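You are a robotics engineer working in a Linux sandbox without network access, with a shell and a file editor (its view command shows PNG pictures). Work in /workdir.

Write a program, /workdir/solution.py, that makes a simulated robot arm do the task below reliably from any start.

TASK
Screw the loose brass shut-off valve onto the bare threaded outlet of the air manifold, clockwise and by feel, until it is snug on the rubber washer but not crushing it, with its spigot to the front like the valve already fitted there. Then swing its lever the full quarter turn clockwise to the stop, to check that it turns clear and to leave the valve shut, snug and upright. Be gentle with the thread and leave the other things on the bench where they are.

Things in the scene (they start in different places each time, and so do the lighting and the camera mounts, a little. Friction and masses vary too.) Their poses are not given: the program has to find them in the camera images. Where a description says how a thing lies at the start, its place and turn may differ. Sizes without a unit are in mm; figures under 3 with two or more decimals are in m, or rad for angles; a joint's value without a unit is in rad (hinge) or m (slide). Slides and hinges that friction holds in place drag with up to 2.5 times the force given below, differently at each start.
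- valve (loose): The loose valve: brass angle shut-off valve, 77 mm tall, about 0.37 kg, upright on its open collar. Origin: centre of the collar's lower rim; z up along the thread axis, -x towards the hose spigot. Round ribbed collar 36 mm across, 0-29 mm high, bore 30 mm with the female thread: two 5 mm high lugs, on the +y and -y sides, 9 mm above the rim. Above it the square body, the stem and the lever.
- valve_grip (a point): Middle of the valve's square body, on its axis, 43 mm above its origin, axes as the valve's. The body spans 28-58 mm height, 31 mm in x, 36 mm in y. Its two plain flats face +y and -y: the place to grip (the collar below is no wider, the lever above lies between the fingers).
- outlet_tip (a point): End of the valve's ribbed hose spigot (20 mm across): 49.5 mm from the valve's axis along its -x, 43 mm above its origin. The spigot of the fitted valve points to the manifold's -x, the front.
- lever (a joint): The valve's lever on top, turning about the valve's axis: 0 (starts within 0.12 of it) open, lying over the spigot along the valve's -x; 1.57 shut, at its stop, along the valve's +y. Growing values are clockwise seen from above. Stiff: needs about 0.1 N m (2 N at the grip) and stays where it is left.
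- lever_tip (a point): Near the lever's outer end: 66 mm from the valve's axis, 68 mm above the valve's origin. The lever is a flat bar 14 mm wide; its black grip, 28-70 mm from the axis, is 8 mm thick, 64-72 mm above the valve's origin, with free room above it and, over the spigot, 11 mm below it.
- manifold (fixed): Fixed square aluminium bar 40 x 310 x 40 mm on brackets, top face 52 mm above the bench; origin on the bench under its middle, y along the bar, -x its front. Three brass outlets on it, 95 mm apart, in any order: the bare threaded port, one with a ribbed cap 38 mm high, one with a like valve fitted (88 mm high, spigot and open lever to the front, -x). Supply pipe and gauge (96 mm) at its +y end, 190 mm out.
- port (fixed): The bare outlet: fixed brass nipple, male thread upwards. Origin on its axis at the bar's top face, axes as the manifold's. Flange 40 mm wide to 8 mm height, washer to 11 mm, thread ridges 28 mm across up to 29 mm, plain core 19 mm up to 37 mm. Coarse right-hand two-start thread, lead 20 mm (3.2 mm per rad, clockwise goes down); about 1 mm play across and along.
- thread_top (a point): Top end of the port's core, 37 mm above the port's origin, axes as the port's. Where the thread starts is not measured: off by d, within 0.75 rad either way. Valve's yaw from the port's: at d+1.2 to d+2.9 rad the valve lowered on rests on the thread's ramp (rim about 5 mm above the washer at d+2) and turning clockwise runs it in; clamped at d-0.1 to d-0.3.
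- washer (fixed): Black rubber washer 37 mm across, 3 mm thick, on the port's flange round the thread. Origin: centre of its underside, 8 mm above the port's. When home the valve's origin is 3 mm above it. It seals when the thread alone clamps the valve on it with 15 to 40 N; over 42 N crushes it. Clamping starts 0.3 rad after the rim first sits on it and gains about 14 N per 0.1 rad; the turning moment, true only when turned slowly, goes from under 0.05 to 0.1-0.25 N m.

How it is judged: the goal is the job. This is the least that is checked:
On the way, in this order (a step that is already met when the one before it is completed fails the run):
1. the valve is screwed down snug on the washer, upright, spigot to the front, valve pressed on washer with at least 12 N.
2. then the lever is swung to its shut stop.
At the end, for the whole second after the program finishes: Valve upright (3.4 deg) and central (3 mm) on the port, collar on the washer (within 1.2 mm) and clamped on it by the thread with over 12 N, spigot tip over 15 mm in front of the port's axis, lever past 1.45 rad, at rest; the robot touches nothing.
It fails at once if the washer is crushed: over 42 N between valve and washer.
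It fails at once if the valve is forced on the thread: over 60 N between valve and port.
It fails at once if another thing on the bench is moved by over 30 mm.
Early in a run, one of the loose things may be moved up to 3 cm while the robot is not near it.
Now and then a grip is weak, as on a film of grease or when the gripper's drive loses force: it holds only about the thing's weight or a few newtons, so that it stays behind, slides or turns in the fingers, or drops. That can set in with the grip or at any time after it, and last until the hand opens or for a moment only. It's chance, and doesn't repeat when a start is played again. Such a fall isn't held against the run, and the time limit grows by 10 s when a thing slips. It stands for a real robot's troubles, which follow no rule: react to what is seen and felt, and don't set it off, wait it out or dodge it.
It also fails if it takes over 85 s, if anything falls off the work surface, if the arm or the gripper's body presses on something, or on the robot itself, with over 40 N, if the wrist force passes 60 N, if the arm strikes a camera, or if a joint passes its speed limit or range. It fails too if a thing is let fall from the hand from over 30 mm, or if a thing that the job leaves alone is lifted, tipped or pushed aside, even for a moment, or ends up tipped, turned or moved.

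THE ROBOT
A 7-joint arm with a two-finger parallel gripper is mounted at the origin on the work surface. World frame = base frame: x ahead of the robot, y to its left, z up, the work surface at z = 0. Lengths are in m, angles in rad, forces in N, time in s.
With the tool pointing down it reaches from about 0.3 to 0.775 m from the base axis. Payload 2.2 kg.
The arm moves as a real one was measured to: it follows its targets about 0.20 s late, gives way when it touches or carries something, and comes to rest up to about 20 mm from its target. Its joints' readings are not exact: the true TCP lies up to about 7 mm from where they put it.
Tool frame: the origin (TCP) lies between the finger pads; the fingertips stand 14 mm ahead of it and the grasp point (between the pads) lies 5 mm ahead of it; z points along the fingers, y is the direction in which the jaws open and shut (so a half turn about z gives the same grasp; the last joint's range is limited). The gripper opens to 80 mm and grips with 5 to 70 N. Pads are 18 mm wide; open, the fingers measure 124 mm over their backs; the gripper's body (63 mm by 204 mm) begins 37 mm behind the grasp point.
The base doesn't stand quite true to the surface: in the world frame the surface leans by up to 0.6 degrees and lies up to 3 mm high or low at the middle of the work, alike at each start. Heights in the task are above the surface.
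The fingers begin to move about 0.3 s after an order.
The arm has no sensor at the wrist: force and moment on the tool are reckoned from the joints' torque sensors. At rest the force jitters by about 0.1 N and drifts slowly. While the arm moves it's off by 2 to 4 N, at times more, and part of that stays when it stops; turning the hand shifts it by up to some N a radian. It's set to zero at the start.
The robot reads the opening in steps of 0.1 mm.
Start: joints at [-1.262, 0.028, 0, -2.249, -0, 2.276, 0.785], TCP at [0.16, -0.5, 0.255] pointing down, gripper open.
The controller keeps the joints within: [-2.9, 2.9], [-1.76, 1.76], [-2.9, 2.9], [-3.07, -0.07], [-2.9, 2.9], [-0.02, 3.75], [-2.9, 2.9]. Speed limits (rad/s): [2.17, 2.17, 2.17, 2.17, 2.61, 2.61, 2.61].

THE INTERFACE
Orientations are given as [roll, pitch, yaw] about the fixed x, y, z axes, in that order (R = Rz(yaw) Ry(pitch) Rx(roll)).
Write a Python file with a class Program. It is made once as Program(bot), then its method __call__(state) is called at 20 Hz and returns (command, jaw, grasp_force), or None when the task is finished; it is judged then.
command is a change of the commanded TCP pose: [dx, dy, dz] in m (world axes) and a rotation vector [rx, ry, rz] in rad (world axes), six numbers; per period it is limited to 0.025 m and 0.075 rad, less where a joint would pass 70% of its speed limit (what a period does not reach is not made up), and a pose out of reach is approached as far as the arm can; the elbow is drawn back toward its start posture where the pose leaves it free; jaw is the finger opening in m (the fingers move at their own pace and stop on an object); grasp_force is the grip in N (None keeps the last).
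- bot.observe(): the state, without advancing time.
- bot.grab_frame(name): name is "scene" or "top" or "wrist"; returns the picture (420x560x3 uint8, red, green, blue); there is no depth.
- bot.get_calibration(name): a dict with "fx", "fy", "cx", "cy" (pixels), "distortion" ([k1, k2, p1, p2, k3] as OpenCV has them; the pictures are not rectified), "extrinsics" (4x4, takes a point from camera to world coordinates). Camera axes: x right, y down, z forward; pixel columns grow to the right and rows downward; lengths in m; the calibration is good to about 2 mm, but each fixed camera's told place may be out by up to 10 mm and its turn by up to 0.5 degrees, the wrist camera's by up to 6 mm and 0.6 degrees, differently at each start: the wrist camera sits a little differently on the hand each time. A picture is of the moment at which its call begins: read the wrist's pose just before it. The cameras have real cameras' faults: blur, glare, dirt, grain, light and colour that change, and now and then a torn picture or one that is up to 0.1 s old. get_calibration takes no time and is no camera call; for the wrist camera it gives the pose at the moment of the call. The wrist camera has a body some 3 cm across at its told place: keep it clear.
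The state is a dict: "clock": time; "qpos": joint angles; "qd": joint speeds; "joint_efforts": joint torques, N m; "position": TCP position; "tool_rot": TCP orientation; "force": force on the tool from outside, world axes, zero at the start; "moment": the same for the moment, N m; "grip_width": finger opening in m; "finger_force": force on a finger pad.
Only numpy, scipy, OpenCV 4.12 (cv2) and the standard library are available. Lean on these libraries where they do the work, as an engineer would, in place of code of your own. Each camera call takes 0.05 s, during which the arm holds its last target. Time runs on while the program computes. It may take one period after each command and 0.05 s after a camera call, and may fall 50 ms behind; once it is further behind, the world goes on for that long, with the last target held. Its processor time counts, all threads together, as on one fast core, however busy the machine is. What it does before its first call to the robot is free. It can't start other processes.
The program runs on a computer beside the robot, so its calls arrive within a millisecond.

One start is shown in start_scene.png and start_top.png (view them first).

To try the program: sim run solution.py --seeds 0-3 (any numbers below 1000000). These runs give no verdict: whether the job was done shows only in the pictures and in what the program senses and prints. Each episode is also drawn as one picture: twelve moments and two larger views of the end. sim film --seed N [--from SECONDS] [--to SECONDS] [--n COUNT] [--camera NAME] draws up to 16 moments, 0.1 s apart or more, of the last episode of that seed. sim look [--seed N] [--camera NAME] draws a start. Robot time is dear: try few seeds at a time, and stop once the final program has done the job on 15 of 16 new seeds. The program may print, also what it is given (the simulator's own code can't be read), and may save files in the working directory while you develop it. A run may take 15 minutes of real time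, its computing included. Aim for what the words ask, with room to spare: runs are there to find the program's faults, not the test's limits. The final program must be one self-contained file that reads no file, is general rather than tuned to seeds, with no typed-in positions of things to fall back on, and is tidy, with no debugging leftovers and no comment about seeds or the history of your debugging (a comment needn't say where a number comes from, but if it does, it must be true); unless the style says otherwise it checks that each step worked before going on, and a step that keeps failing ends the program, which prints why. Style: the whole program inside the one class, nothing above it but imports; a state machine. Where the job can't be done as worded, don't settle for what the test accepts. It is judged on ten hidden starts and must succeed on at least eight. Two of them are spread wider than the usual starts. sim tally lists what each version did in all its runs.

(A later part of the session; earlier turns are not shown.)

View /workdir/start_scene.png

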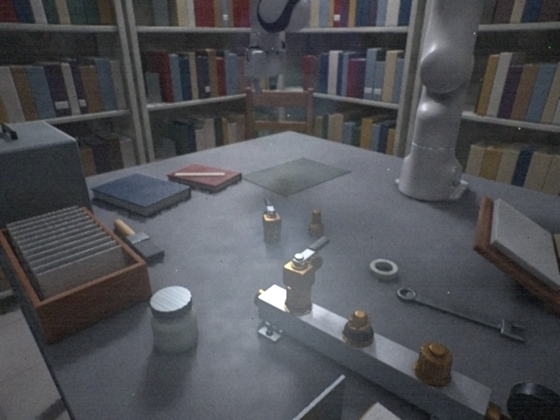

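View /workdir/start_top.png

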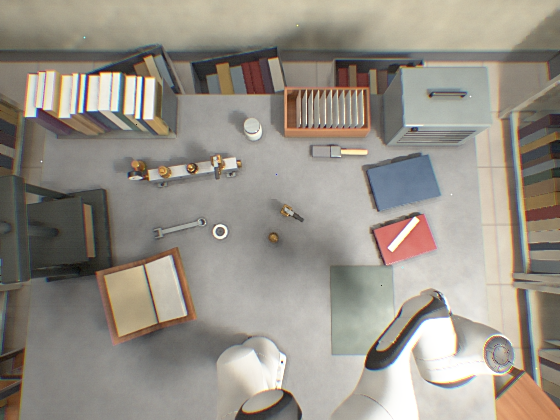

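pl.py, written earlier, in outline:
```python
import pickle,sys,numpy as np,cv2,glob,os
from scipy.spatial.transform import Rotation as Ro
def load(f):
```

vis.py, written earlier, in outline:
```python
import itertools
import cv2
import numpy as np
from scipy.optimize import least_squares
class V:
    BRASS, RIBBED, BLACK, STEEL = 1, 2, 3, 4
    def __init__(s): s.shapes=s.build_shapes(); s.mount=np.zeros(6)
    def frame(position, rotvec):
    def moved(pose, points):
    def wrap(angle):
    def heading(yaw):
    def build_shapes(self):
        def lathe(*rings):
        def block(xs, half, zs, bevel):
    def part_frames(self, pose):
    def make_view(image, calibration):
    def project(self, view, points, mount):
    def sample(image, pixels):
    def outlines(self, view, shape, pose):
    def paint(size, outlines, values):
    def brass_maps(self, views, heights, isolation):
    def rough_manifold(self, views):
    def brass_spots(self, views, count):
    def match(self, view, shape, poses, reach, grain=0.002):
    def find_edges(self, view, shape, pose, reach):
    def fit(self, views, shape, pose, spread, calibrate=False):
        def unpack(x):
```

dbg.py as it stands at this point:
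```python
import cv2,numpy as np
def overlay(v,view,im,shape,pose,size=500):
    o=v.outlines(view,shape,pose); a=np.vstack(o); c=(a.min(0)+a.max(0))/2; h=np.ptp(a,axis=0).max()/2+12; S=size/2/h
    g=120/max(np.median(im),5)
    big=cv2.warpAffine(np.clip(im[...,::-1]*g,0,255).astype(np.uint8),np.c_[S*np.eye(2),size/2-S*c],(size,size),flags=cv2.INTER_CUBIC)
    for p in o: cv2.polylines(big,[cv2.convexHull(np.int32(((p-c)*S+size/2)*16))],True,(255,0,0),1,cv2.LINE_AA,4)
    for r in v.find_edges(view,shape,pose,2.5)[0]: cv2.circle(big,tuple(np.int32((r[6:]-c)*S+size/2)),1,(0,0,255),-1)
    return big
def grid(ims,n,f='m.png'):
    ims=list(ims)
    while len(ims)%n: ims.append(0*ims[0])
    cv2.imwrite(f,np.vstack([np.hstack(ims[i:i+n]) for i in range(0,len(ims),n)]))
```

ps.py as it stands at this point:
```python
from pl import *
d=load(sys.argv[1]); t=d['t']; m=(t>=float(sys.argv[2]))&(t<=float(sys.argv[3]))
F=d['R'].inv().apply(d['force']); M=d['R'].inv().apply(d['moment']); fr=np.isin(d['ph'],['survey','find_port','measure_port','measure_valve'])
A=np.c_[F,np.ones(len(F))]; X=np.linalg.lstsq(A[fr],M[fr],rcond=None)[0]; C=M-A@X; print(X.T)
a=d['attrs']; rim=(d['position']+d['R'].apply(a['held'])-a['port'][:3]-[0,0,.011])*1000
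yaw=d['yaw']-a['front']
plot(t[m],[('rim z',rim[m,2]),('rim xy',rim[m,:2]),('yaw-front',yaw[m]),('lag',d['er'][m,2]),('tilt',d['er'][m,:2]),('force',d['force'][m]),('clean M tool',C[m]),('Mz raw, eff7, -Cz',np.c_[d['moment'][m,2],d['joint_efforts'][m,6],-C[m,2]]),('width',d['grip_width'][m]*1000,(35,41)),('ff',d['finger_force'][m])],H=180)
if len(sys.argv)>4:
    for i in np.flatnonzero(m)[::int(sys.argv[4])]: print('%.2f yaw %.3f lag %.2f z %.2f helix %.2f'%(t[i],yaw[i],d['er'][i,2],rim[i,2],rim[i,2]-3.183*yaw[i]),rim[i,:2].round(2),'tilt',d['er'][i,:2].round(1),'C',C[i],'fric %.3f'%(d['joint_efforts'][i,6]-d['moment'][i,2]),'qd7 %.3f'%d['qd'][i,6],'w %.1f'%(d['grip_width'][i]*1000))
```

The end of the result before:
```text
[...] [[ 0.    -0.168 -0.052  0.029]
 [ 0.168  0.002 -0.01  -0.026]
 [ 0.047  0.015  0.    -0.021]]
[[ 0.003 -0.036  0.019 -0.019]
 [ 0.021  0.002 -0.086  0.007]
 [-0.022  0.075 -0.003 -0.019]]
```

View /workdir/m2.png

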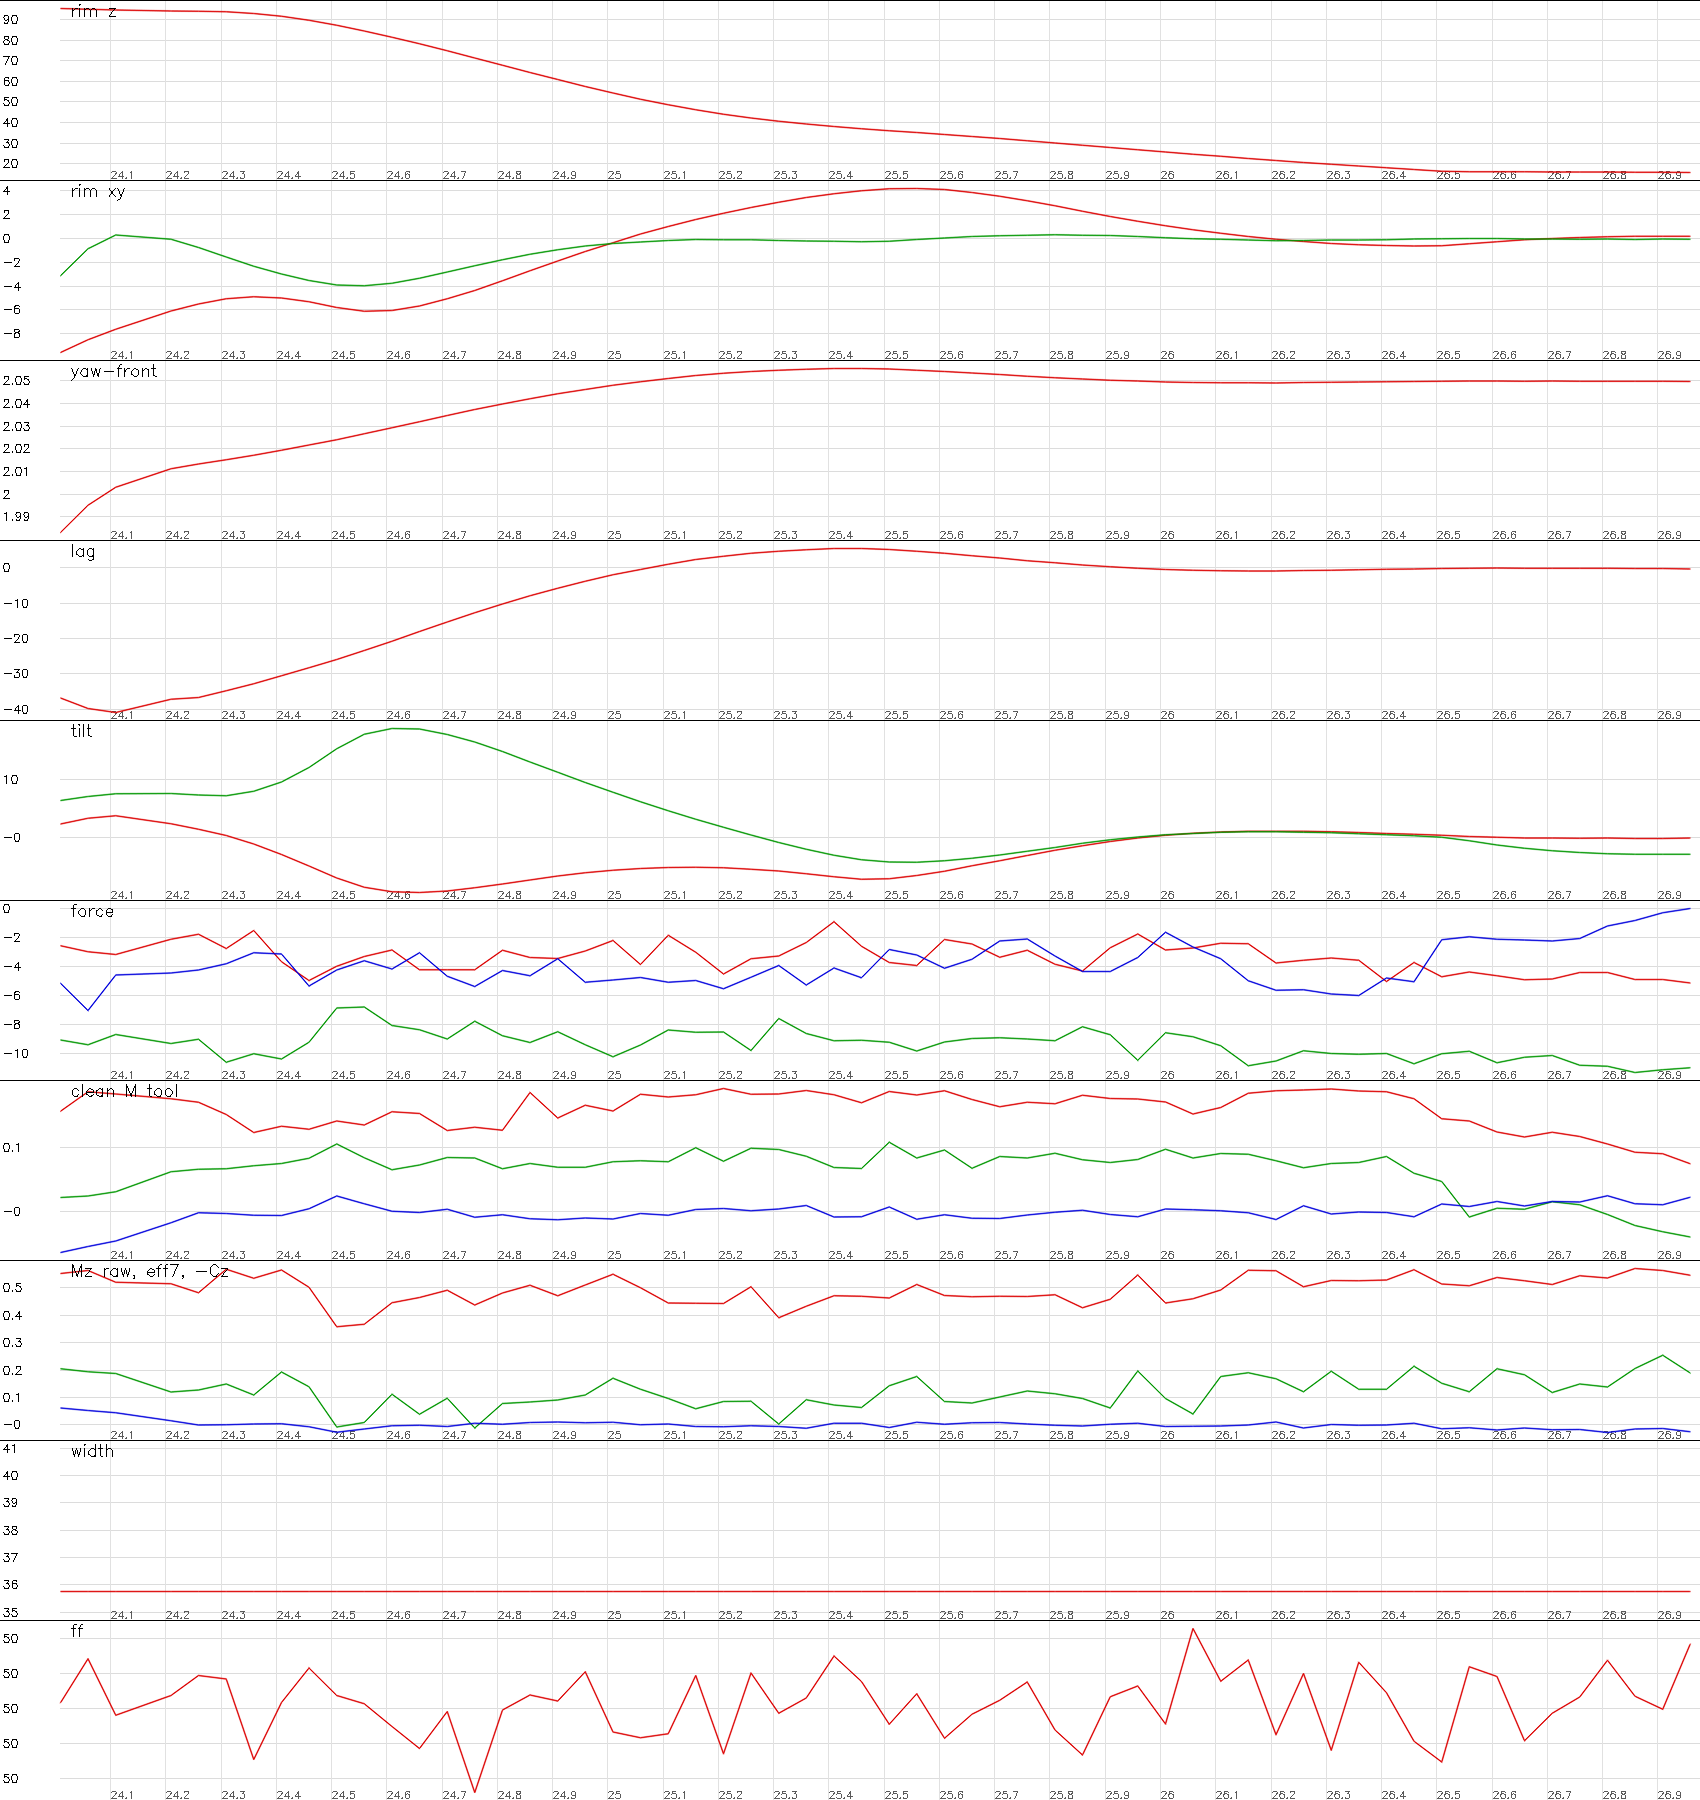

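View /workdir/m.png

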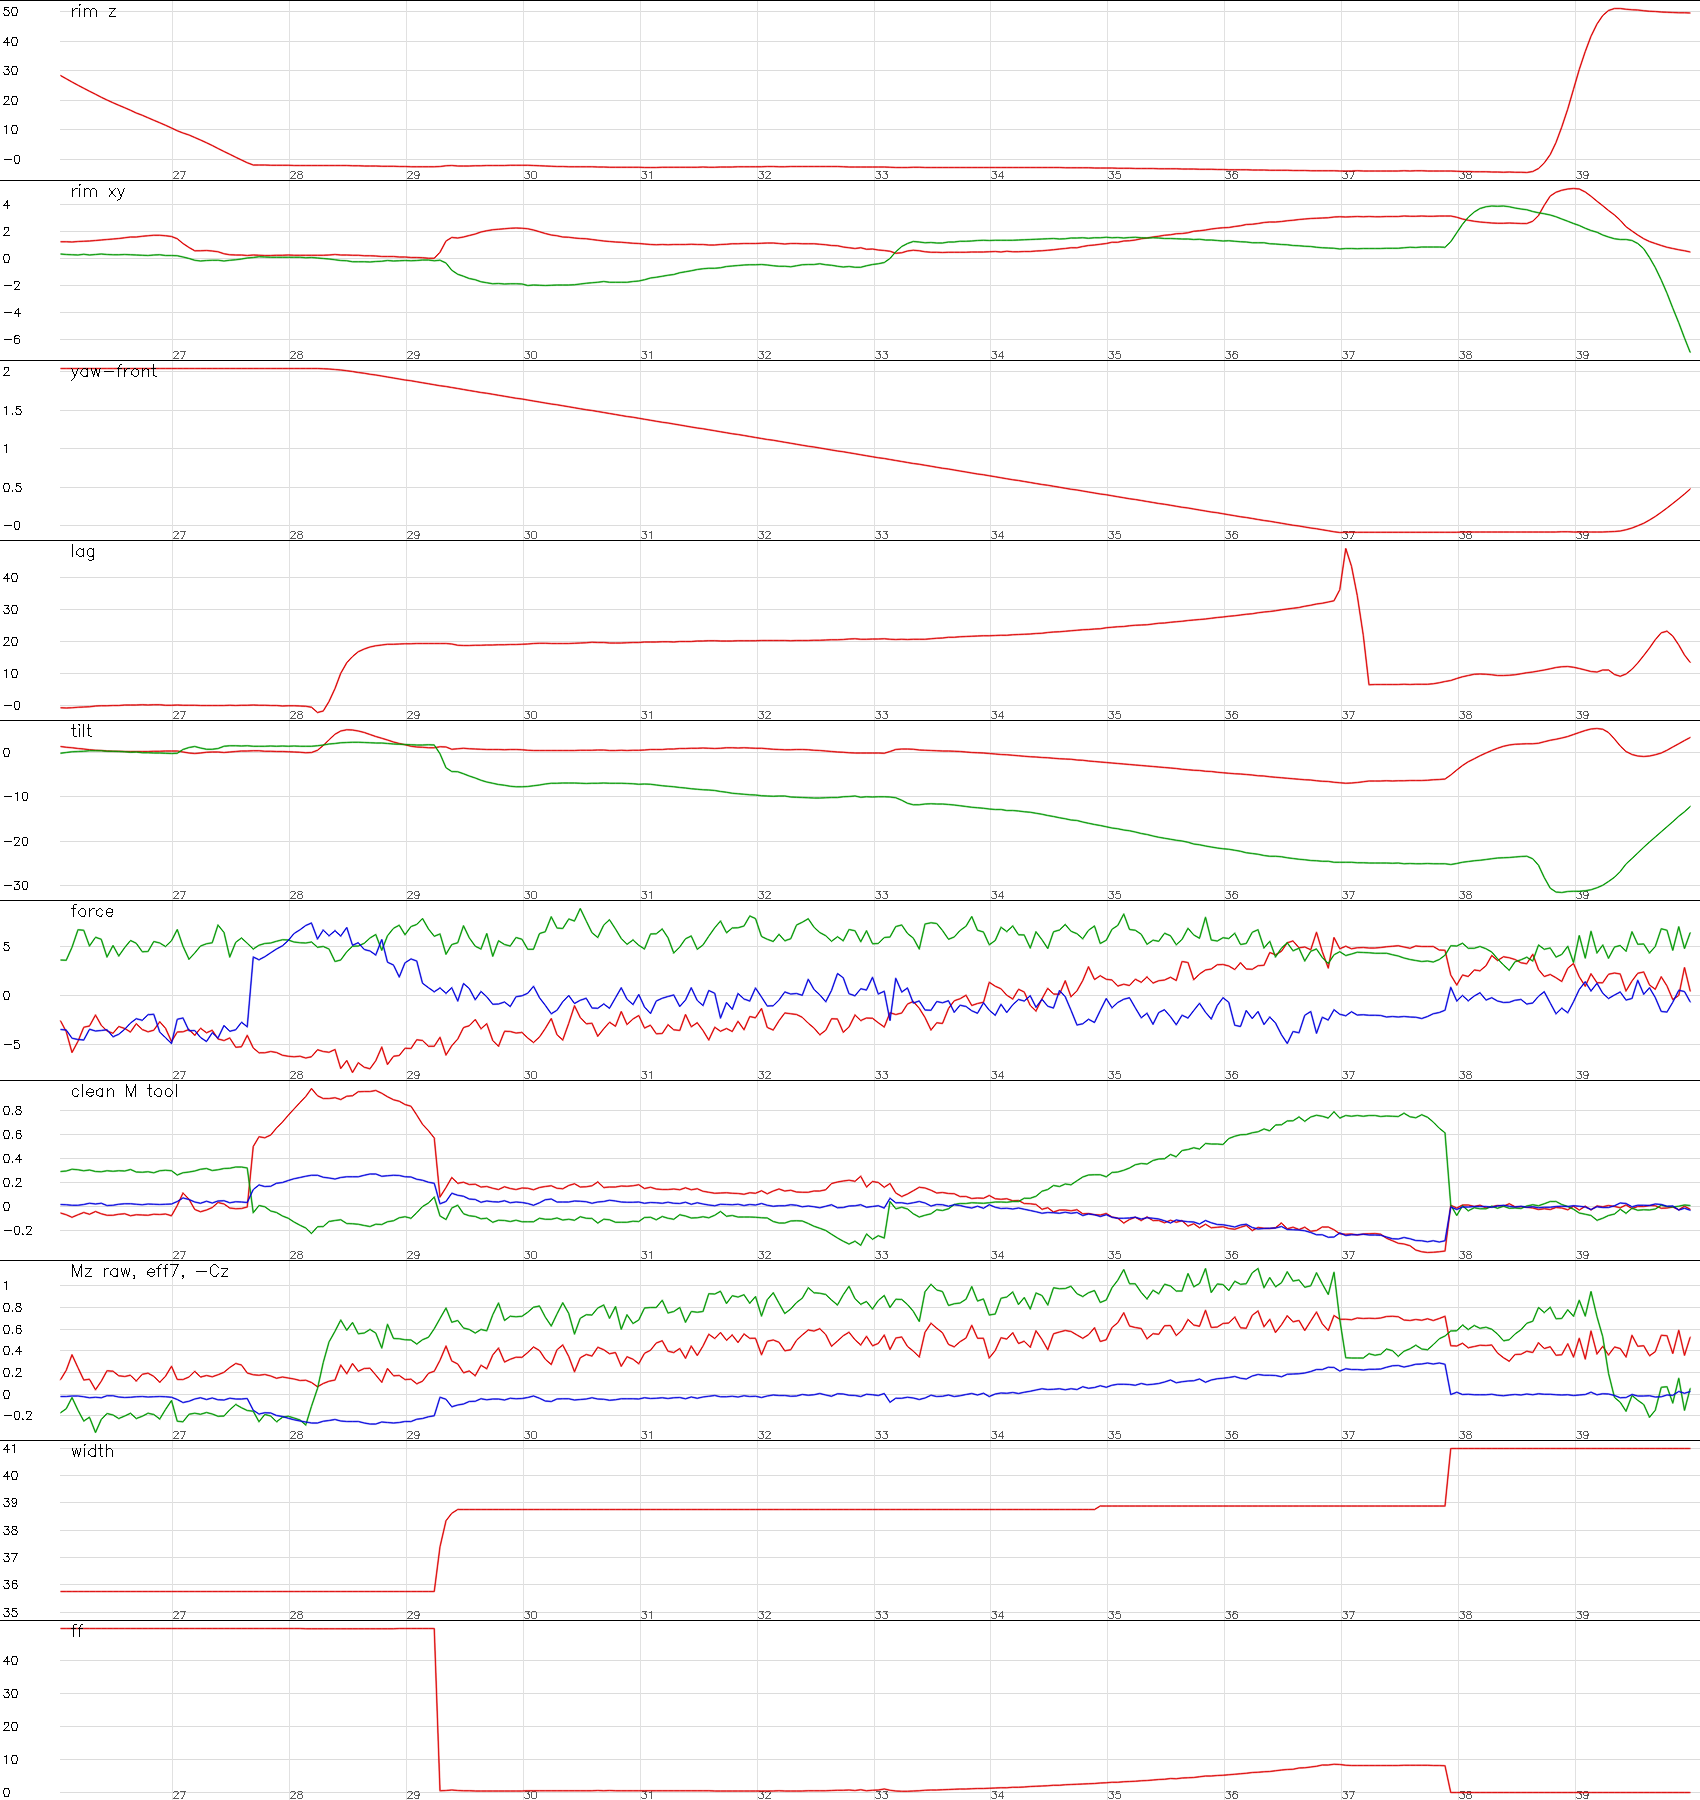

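```bash
cd /workdir; sim film --seed 1 --from 28.5 --to 38 --n 16 --camera wrist; cat > t7.py <<'E'
from pl import *; from vis import V; from dbg import *
ims=[]
for f in('data/r10_24660.pkl','data/r8_24663.pkl'):
    d=load(f); v=V()
    for ids,shape,pose,share,mount,p0,m0,a,k in d['fits']:
        st,cal,im,ph=d['shots'][ids[0]]
        if ph in('grasp','lift','carry'):
            v.mount=mount; o=overlay(v,v.make_view(im,cal),im,shape,pose,1000); print(ph,(pose-p0)*1000,share)
            g=120/np.median(im); big=cv2.resize(np.clip(im[210:420,205:415,::-1]*g,0,255).astype(np.uint8),None,fx=3,fy=3,interpolation=cv2.INTER_CUBIC)
            for y in range(0,630,45): cv2.line(big,(0,y),(630,y),(255,0,0),1)
            ims.append(big)
grid(ims,3)
E
python3 t7.py
```

View /workdir/m.png

```bash
cd /workdir; ls -t pics | head -3
```

```text
picture: /workdir/pics/part_1_1.png
grasp [-0.254 -1.84   1.3   -7.36  -8.254  0.     0.   ] 0.7922705314009661
lift [  2.425  -1.214   0.008   4.418 -52.9     0.      0.   ] 0.7476635514018691
carry [ 0.754  2.768  0.056 66.421 15.822  0.     0.   ] 0.6666666666666666
grasp [-1.137  0.59   1.744  4.272 48.29   0.     0.   ] 0.5
lift [ 0.237  0.144  1.567 -4.821 22.886  0.     0.   ] 0.6082949308755761
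carry [-0.137  0.218  0.727  5.727  1.927  0.     0.   ] 0.5566037735849056
```

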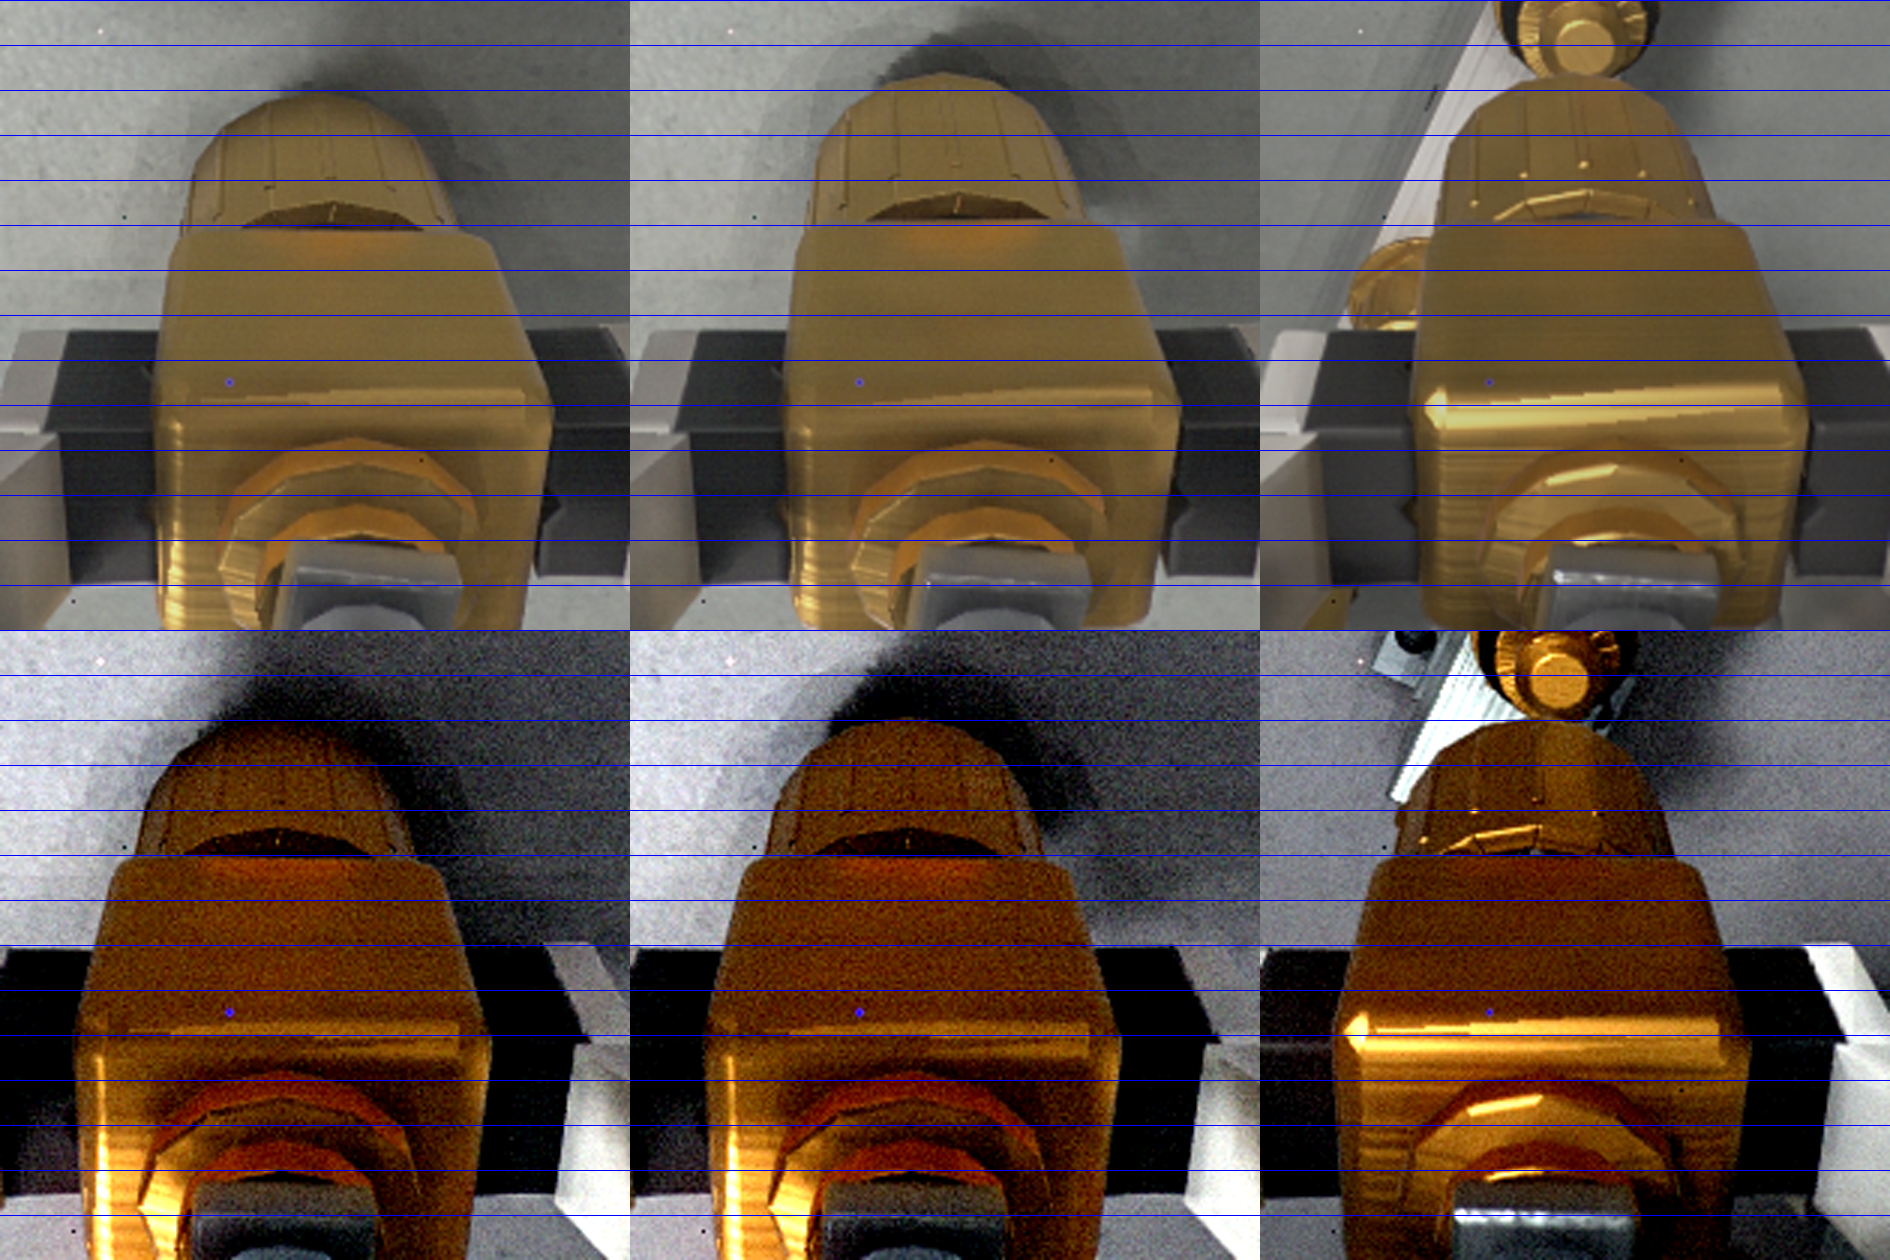

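```text
part_1_1.png
film_11_2.png
film_11_1.png
```

View /workdir/pics/part_1_1.png

```bash
cd /workdir; cat > t8.py <<'E'
from pl import *; from dbg import *
ims=[]
for f in('2','3','4'):
    d=load(f)
    for st,cal,im,ph in d['shots']:
        if ph in('grasp','carry','screw') and st['grip_width']<.04:
            g=120/np.median(im); big=cv2.resize(np.clip(im[210:420,205:415,::-1]*g,0,255).astype(np.uint8),None,fx=2,fy=2,interpolation=cv2.INTER_CUBIC)
            for y in range(0,630,30): cv2.line(big,(0,y),(630,y),(255,0,0),1)
            cv2.putText(big,f+ph,(5,20),0,.7,(0,0,255)); ims.append(big)
grid(ims,4,'m2.png')
E
python3 t8.py; python3 ps.py data/r10_24660.pkl 19.4 21.5 2 | cut -c1-150;  python3 - <<'E'
from pl import *
d=load('data/r10_24660.pkl'); m=(d['t']>19.3)&(d['t']<21.3)
for i in np.flatnonzero(m): print(round(d['t'][i],2),d['finger_force'][i].round(1),d['grip_width'][i],d['position'][i]*1000,d['force'][i])
E
```

View /workdir/m2.png

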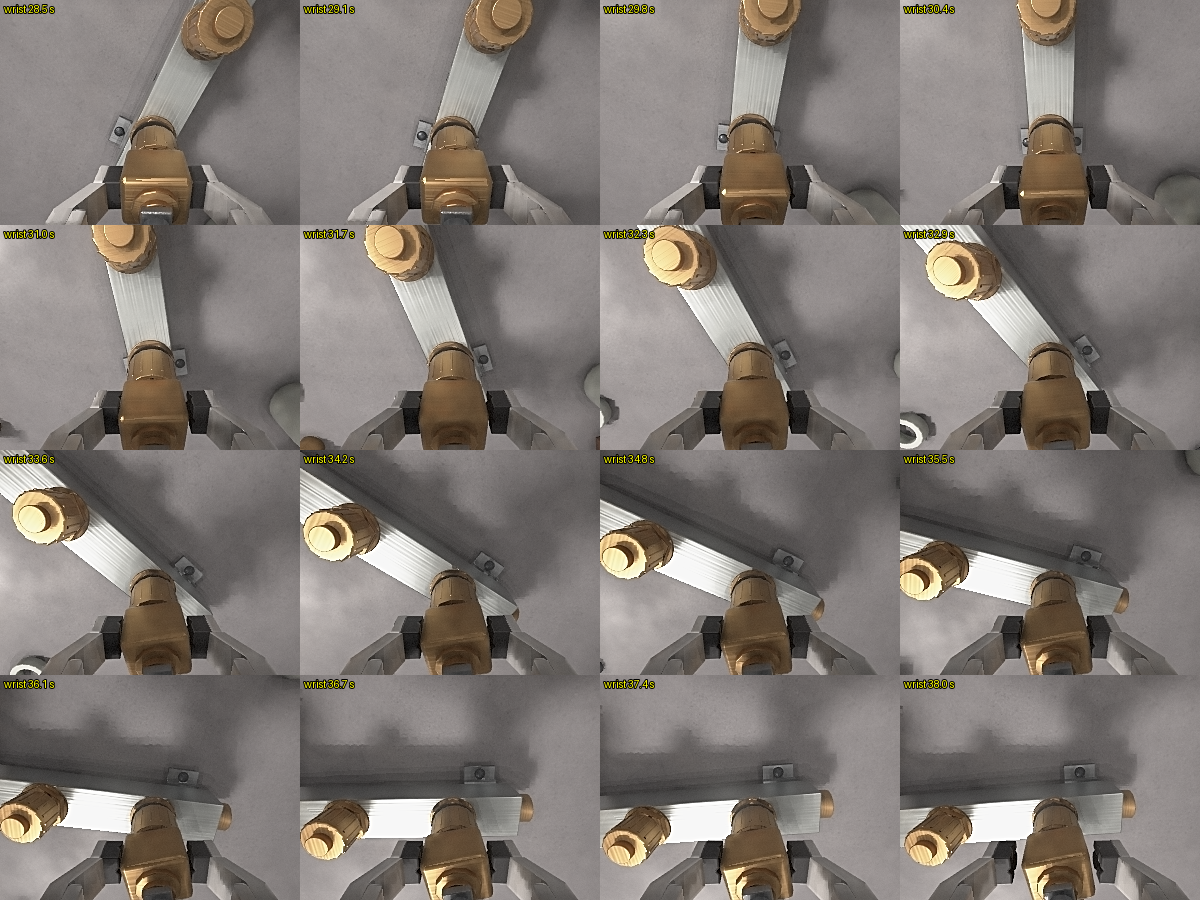

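```text
[[ 0.    -0.168 -0.052  0.029]
 [ 0.168  0.002 -0.01  -0.026]
 [ 0.047  0.015  0.    -0.021]]
19.41 yaw 0.205 lag -2.19 z -66.46 helix -67.11 [ -60.36 -368.37] tilt [-0.5  0.7] C [0.006 0.    0.001] fric 0.101 qd7 -0.000 w 54.0
19.51 yaw 0.206 lag -1.32 z -66.68 helix -67.33 [ -60.09 -368.49] tilt [-0.3  0.3] C [ 0.018  0.003 -0.005] fric 0.082 qd7 -0.001 w 54.0
19.61 yaw 0.207 lag -0.52 z -66.48 helix -67.14 [ -59.77 -368.63] tilt [-0.2 -0.4] C [-0.012 -0.008  0.008] fric 0.062 qd7 0.001 w 54.0
19.71 yaw 0.207 lag 0.46 z -66.39 helix -67.05 [ -59.58 -368.69] tilt [-0.1 -0.7] C [-0.014  0.003  0.001] fric 0.072 qd7 -0.001 w 54.0
19.81 yaw 0.208 lag 1.29 z -66.41 helix -67.07 [ -59.61 -368.68] tilt [ 0.  -0.7] C [-0.009 -0.014 -0.004] fric 0.065 qd7 0.001 w 54.0
19.91 yaw 0.209 lag 2.15 z -66.43 helix -67.10 [ -59.62 -368.68] tilt [ 0.1 -0.6] C [ 0.004  0.005 -0.005] fric 0.112 qd7 0.002 w 54.0
20.01 yaw 0.210 lag 2.79 z -66.46 helix -67.12 [ -59.66 -368.74] tilt [ 0.3 -0.6] C [0.001 0.018 0.012] fric 0.113 qd7 -0.000 w 51.8
20.11 yaw 0.211 lag 3.52 z -66.47 helix -67.14 [ -59.67 -368.75] tilt [ 0.4 -0.6] C [ 0.003 -0.019  0.007] fric 0.151 qd7 -0.001 w 43.1
20.21 yaw 0.212 lag 4.91 z -66.43 helix -67.10 [ -59.37 -368.26] tilt [ 0.7 -1.1] C [-0.074 -0.019  0.025] fric 0.165 qd7 0.003 w 35.8
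20.31 yaw 0.213 lag 5.57 z -66.46 helix -67.14 [ -59.42 -368.27] tilt [ 0.7 -1. ] C [-0.069 -0.023  0.04 ] fric 0.196 qd7 -0.001 w 35.8
20.46 yaw 0.213 lag 6.45 z -66.47 helix -67.15 [ -59.41 -368.35] tilt [ 0.8 -1. ] C [-0.083 -0.04   0.042] fric 0.233 qd7 0.000 w 35.8
20.56 yaw 0.214 lag 6.97 z -66.32 helix -67.00 [ -59.2  -368.52] tilt [ 0.5 -1.4] C [0.089 0.036 0.016] fric 0.260 qd7 0.001 w 35.8
20.66 yaw 0.215 lag 7.51 z -66.04 helix -66.72 [ -58.89 -368.94] tilt [-0.2 -2. ] C [0.165 0.062 0.015] fric 0.273 qd7 -0.001 w 35.8
20.76 yaw 0.215 lag 8.02 z -64.55 helix -65.24 [ -57.91 -369.6 ] tilt [-1.5 -4.6] C [ 0.189  0.042 -0.005] fric 0.365 qd7 0.000 w 35.8
20.86 yaw 0.216 lag 8.60 z -61.60 helix -62.29 [ -56.36 -370.19] tilt [-3.2 -9.4] C [ 0.194  0.058 -0.011] fric 0.401 qd7 -0.001 w 35.8
20.96 yaw 0.216 lag 8.98 z -58.77 helix -59.46 [ -54.9 -370.6] tilt [ -4.4 -13.8] C [ 0.171  0.052 -0.002] fric 0.428 qd7 0.003 w 35.8
21.11 yaw 0.216 lag 9.23 z -57.11 helix -57.80 [ -54.22 -370.71] tilt [ -4.8 -15.7] C [ 0.179  0.047 -0.011] fric 0.368 qd7 0.005 w 35.8
21.21 yaw 0.216 lag 8.93 z -56.55 helix -57.23 [ -54.48 -370.63] tilt [ -4.3 -14.4] C [0.211 0.075 0.001] fric 0.363 qd7 0.011 w 35.8
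21.31 yaw 0.215 lag 8.38 z -53.47 helix -54.16 [ -54.76 -370.44] tilt [ -3.2 -11.6] C [0.245 0.081 0.017] fric 0.372 qd7 0.018 w 35.8
21.41 yaw 0.215 lag 7.73 z -45.39 helix -46.07 [ -54.53 -370.33] tilt [-1.9 -9. ] C [0.202 0.1   0.01 ] fric 0.356 qd7 0.021 w 35.8
19.31 0.0 0.053992 [ 547.263 -179.512   57.408] [-7.33  -1.372 -2.273]
19.36 0.0 0.053992 [ 547.363 -179.581   56.61 ] [-8.138 -3.332 -2.818]
19.41 0.0 0.053992 [ 547.478 -179.593   56.066] [-6.77  -2.284 -2.28 ]
19.46 0.0 0.053992 [ 547.61  -179.69    55.863] [-6.231 -2.027 -1.75 ]
19.51 0.0 0.053992 [ 547.729 -179.727   55.846] [-5.972 -1.815 -1.643]
19.56 0.0 0.053992 [ 547.868 -179.805   55.956] [-4.772 -0.973 -0.824]
19.61 0.0 0.053992 [ 548.014 -179.875   56.046] [-4.7   -0.385 -0.564]
19.66 0.0 0.053992 [ 548.13  -179.924   56.125] [-5.409 -0.125 -0.104]
19.71 0.0 0.053992 [ 548.185 -179.936   56.136] [-5.288 -0.707  0.303]
19.76 0.0 0.053992 [ 548.151 -179.956   56.109] [-5.333 -0.682  0.092]
19.81 0.0 0.053992 [ 548.158 -179.936   56.115] [-5.341 -0.868  0.185]
19.86 0.0 0.053992 [ 548.133 -179.965   56.101] [-5.486 -0.807  0.014]
19.91 0.0 0.053992 [ 548.148 -179.939   56.094] [-5.297 -0.789  0.213]
19.96 0.0 0.053992 [ 548.124 -179.975   56.073] [-5.535 -0.71   0.343]
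20.01 0.0 0.051816 [ 548.103 -180.002   56.07 ] [-5.556 -0.567  0.293]
20.06 0.0 0.047872 [ 548.1   -179.994   56.039] [-5.311 -0.329  0.43 ]
20.11 0.0 0.043112 [ 548.099 -180.015   56.054] [-5.374 -0.282  0.484]
20.16 0.2 0.038352 [ 548.221 -179.741   56.049] [-4.884 -0.358  0.407]
20.21 49.7 0.035768 [ 548.367 -179.544   56.101] [-5.89  -0.641  0.565]
20.26 49.7 0.035768 [ 548.307 -179.543   56.036] [-5.8   -0.737  0.222]
20.31 49.7 0.035768 [ 548.326 -179.557   56.064] [-5.927 -0.851  0.566]
20.36 49.7 0.035768 [ 548.316 -179.536   56.035] [-6.032 -1.149  0.624]
20.46 50.0 0.035768 [ 548.331 -179.635   56.056] [-5.421 -1.133  0.419]
20.51 50.0 0.035768 [ 548.38  -179.65    56.086] [-5.346 -1.042 -0.39 ]
20.56 50.0 0.035768 [ 548.524 -179.79    56.206] [-4.454 -1.677 -2.792]
20.61 50.0 0.035768 [ 548.636 -179.962   56.317] [-4.658 -1.129 -3.534]
20.66 50.0 0.035768 [ 548.8   -180.172   56.489] [-3.989 -1.317 -4.402]
20.71 50.0 0.035768 [ 549.132 -180.465   56.981] [-4.939 -0.571 -5.005]
20.76 50.0 0.035768 [ 549.645 -180.762   57.977] [-6.529 -1.446 -2.66 ]
20.81 50.0 0.035768 [ 550.231 -181.041   59.374] [-7.747 -1.994 -3.919]
20.86 50.0 0.035768 [ 550.929 -181.26    60.936] [-6.216 -2.814 -4.46 ]
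20.91 50.0 0.035768 [ 551.638 -181.46    62.506] [-7.301 -1.936 -7.025]
20.96 50.0 0.035768 [ 552.151 -181.608   63.763] [-5.336 -1.458 -4.521]
21.06 50.0 0.035768 [ 552.659 -181.699   65.175] [-6.754 -1.913 -4.784]
21.11 50.0 0.035768 [ 552.73 -181.69   65.43] [-6.29  -1.887 -4.544]
21.16 50.0 0.035768 [ 552.662 -181.692   65.563] [-6.282 -1.832 -4.52 ]
21.21 50.0 0.035768 [ 552.539 -181.642   65.992] [-6.451 -1.147 -3.535]
21.26 50.0 0.035768 [ 552.443 -181.575   67.056] [-5.96  -1.27  -4.761]
```

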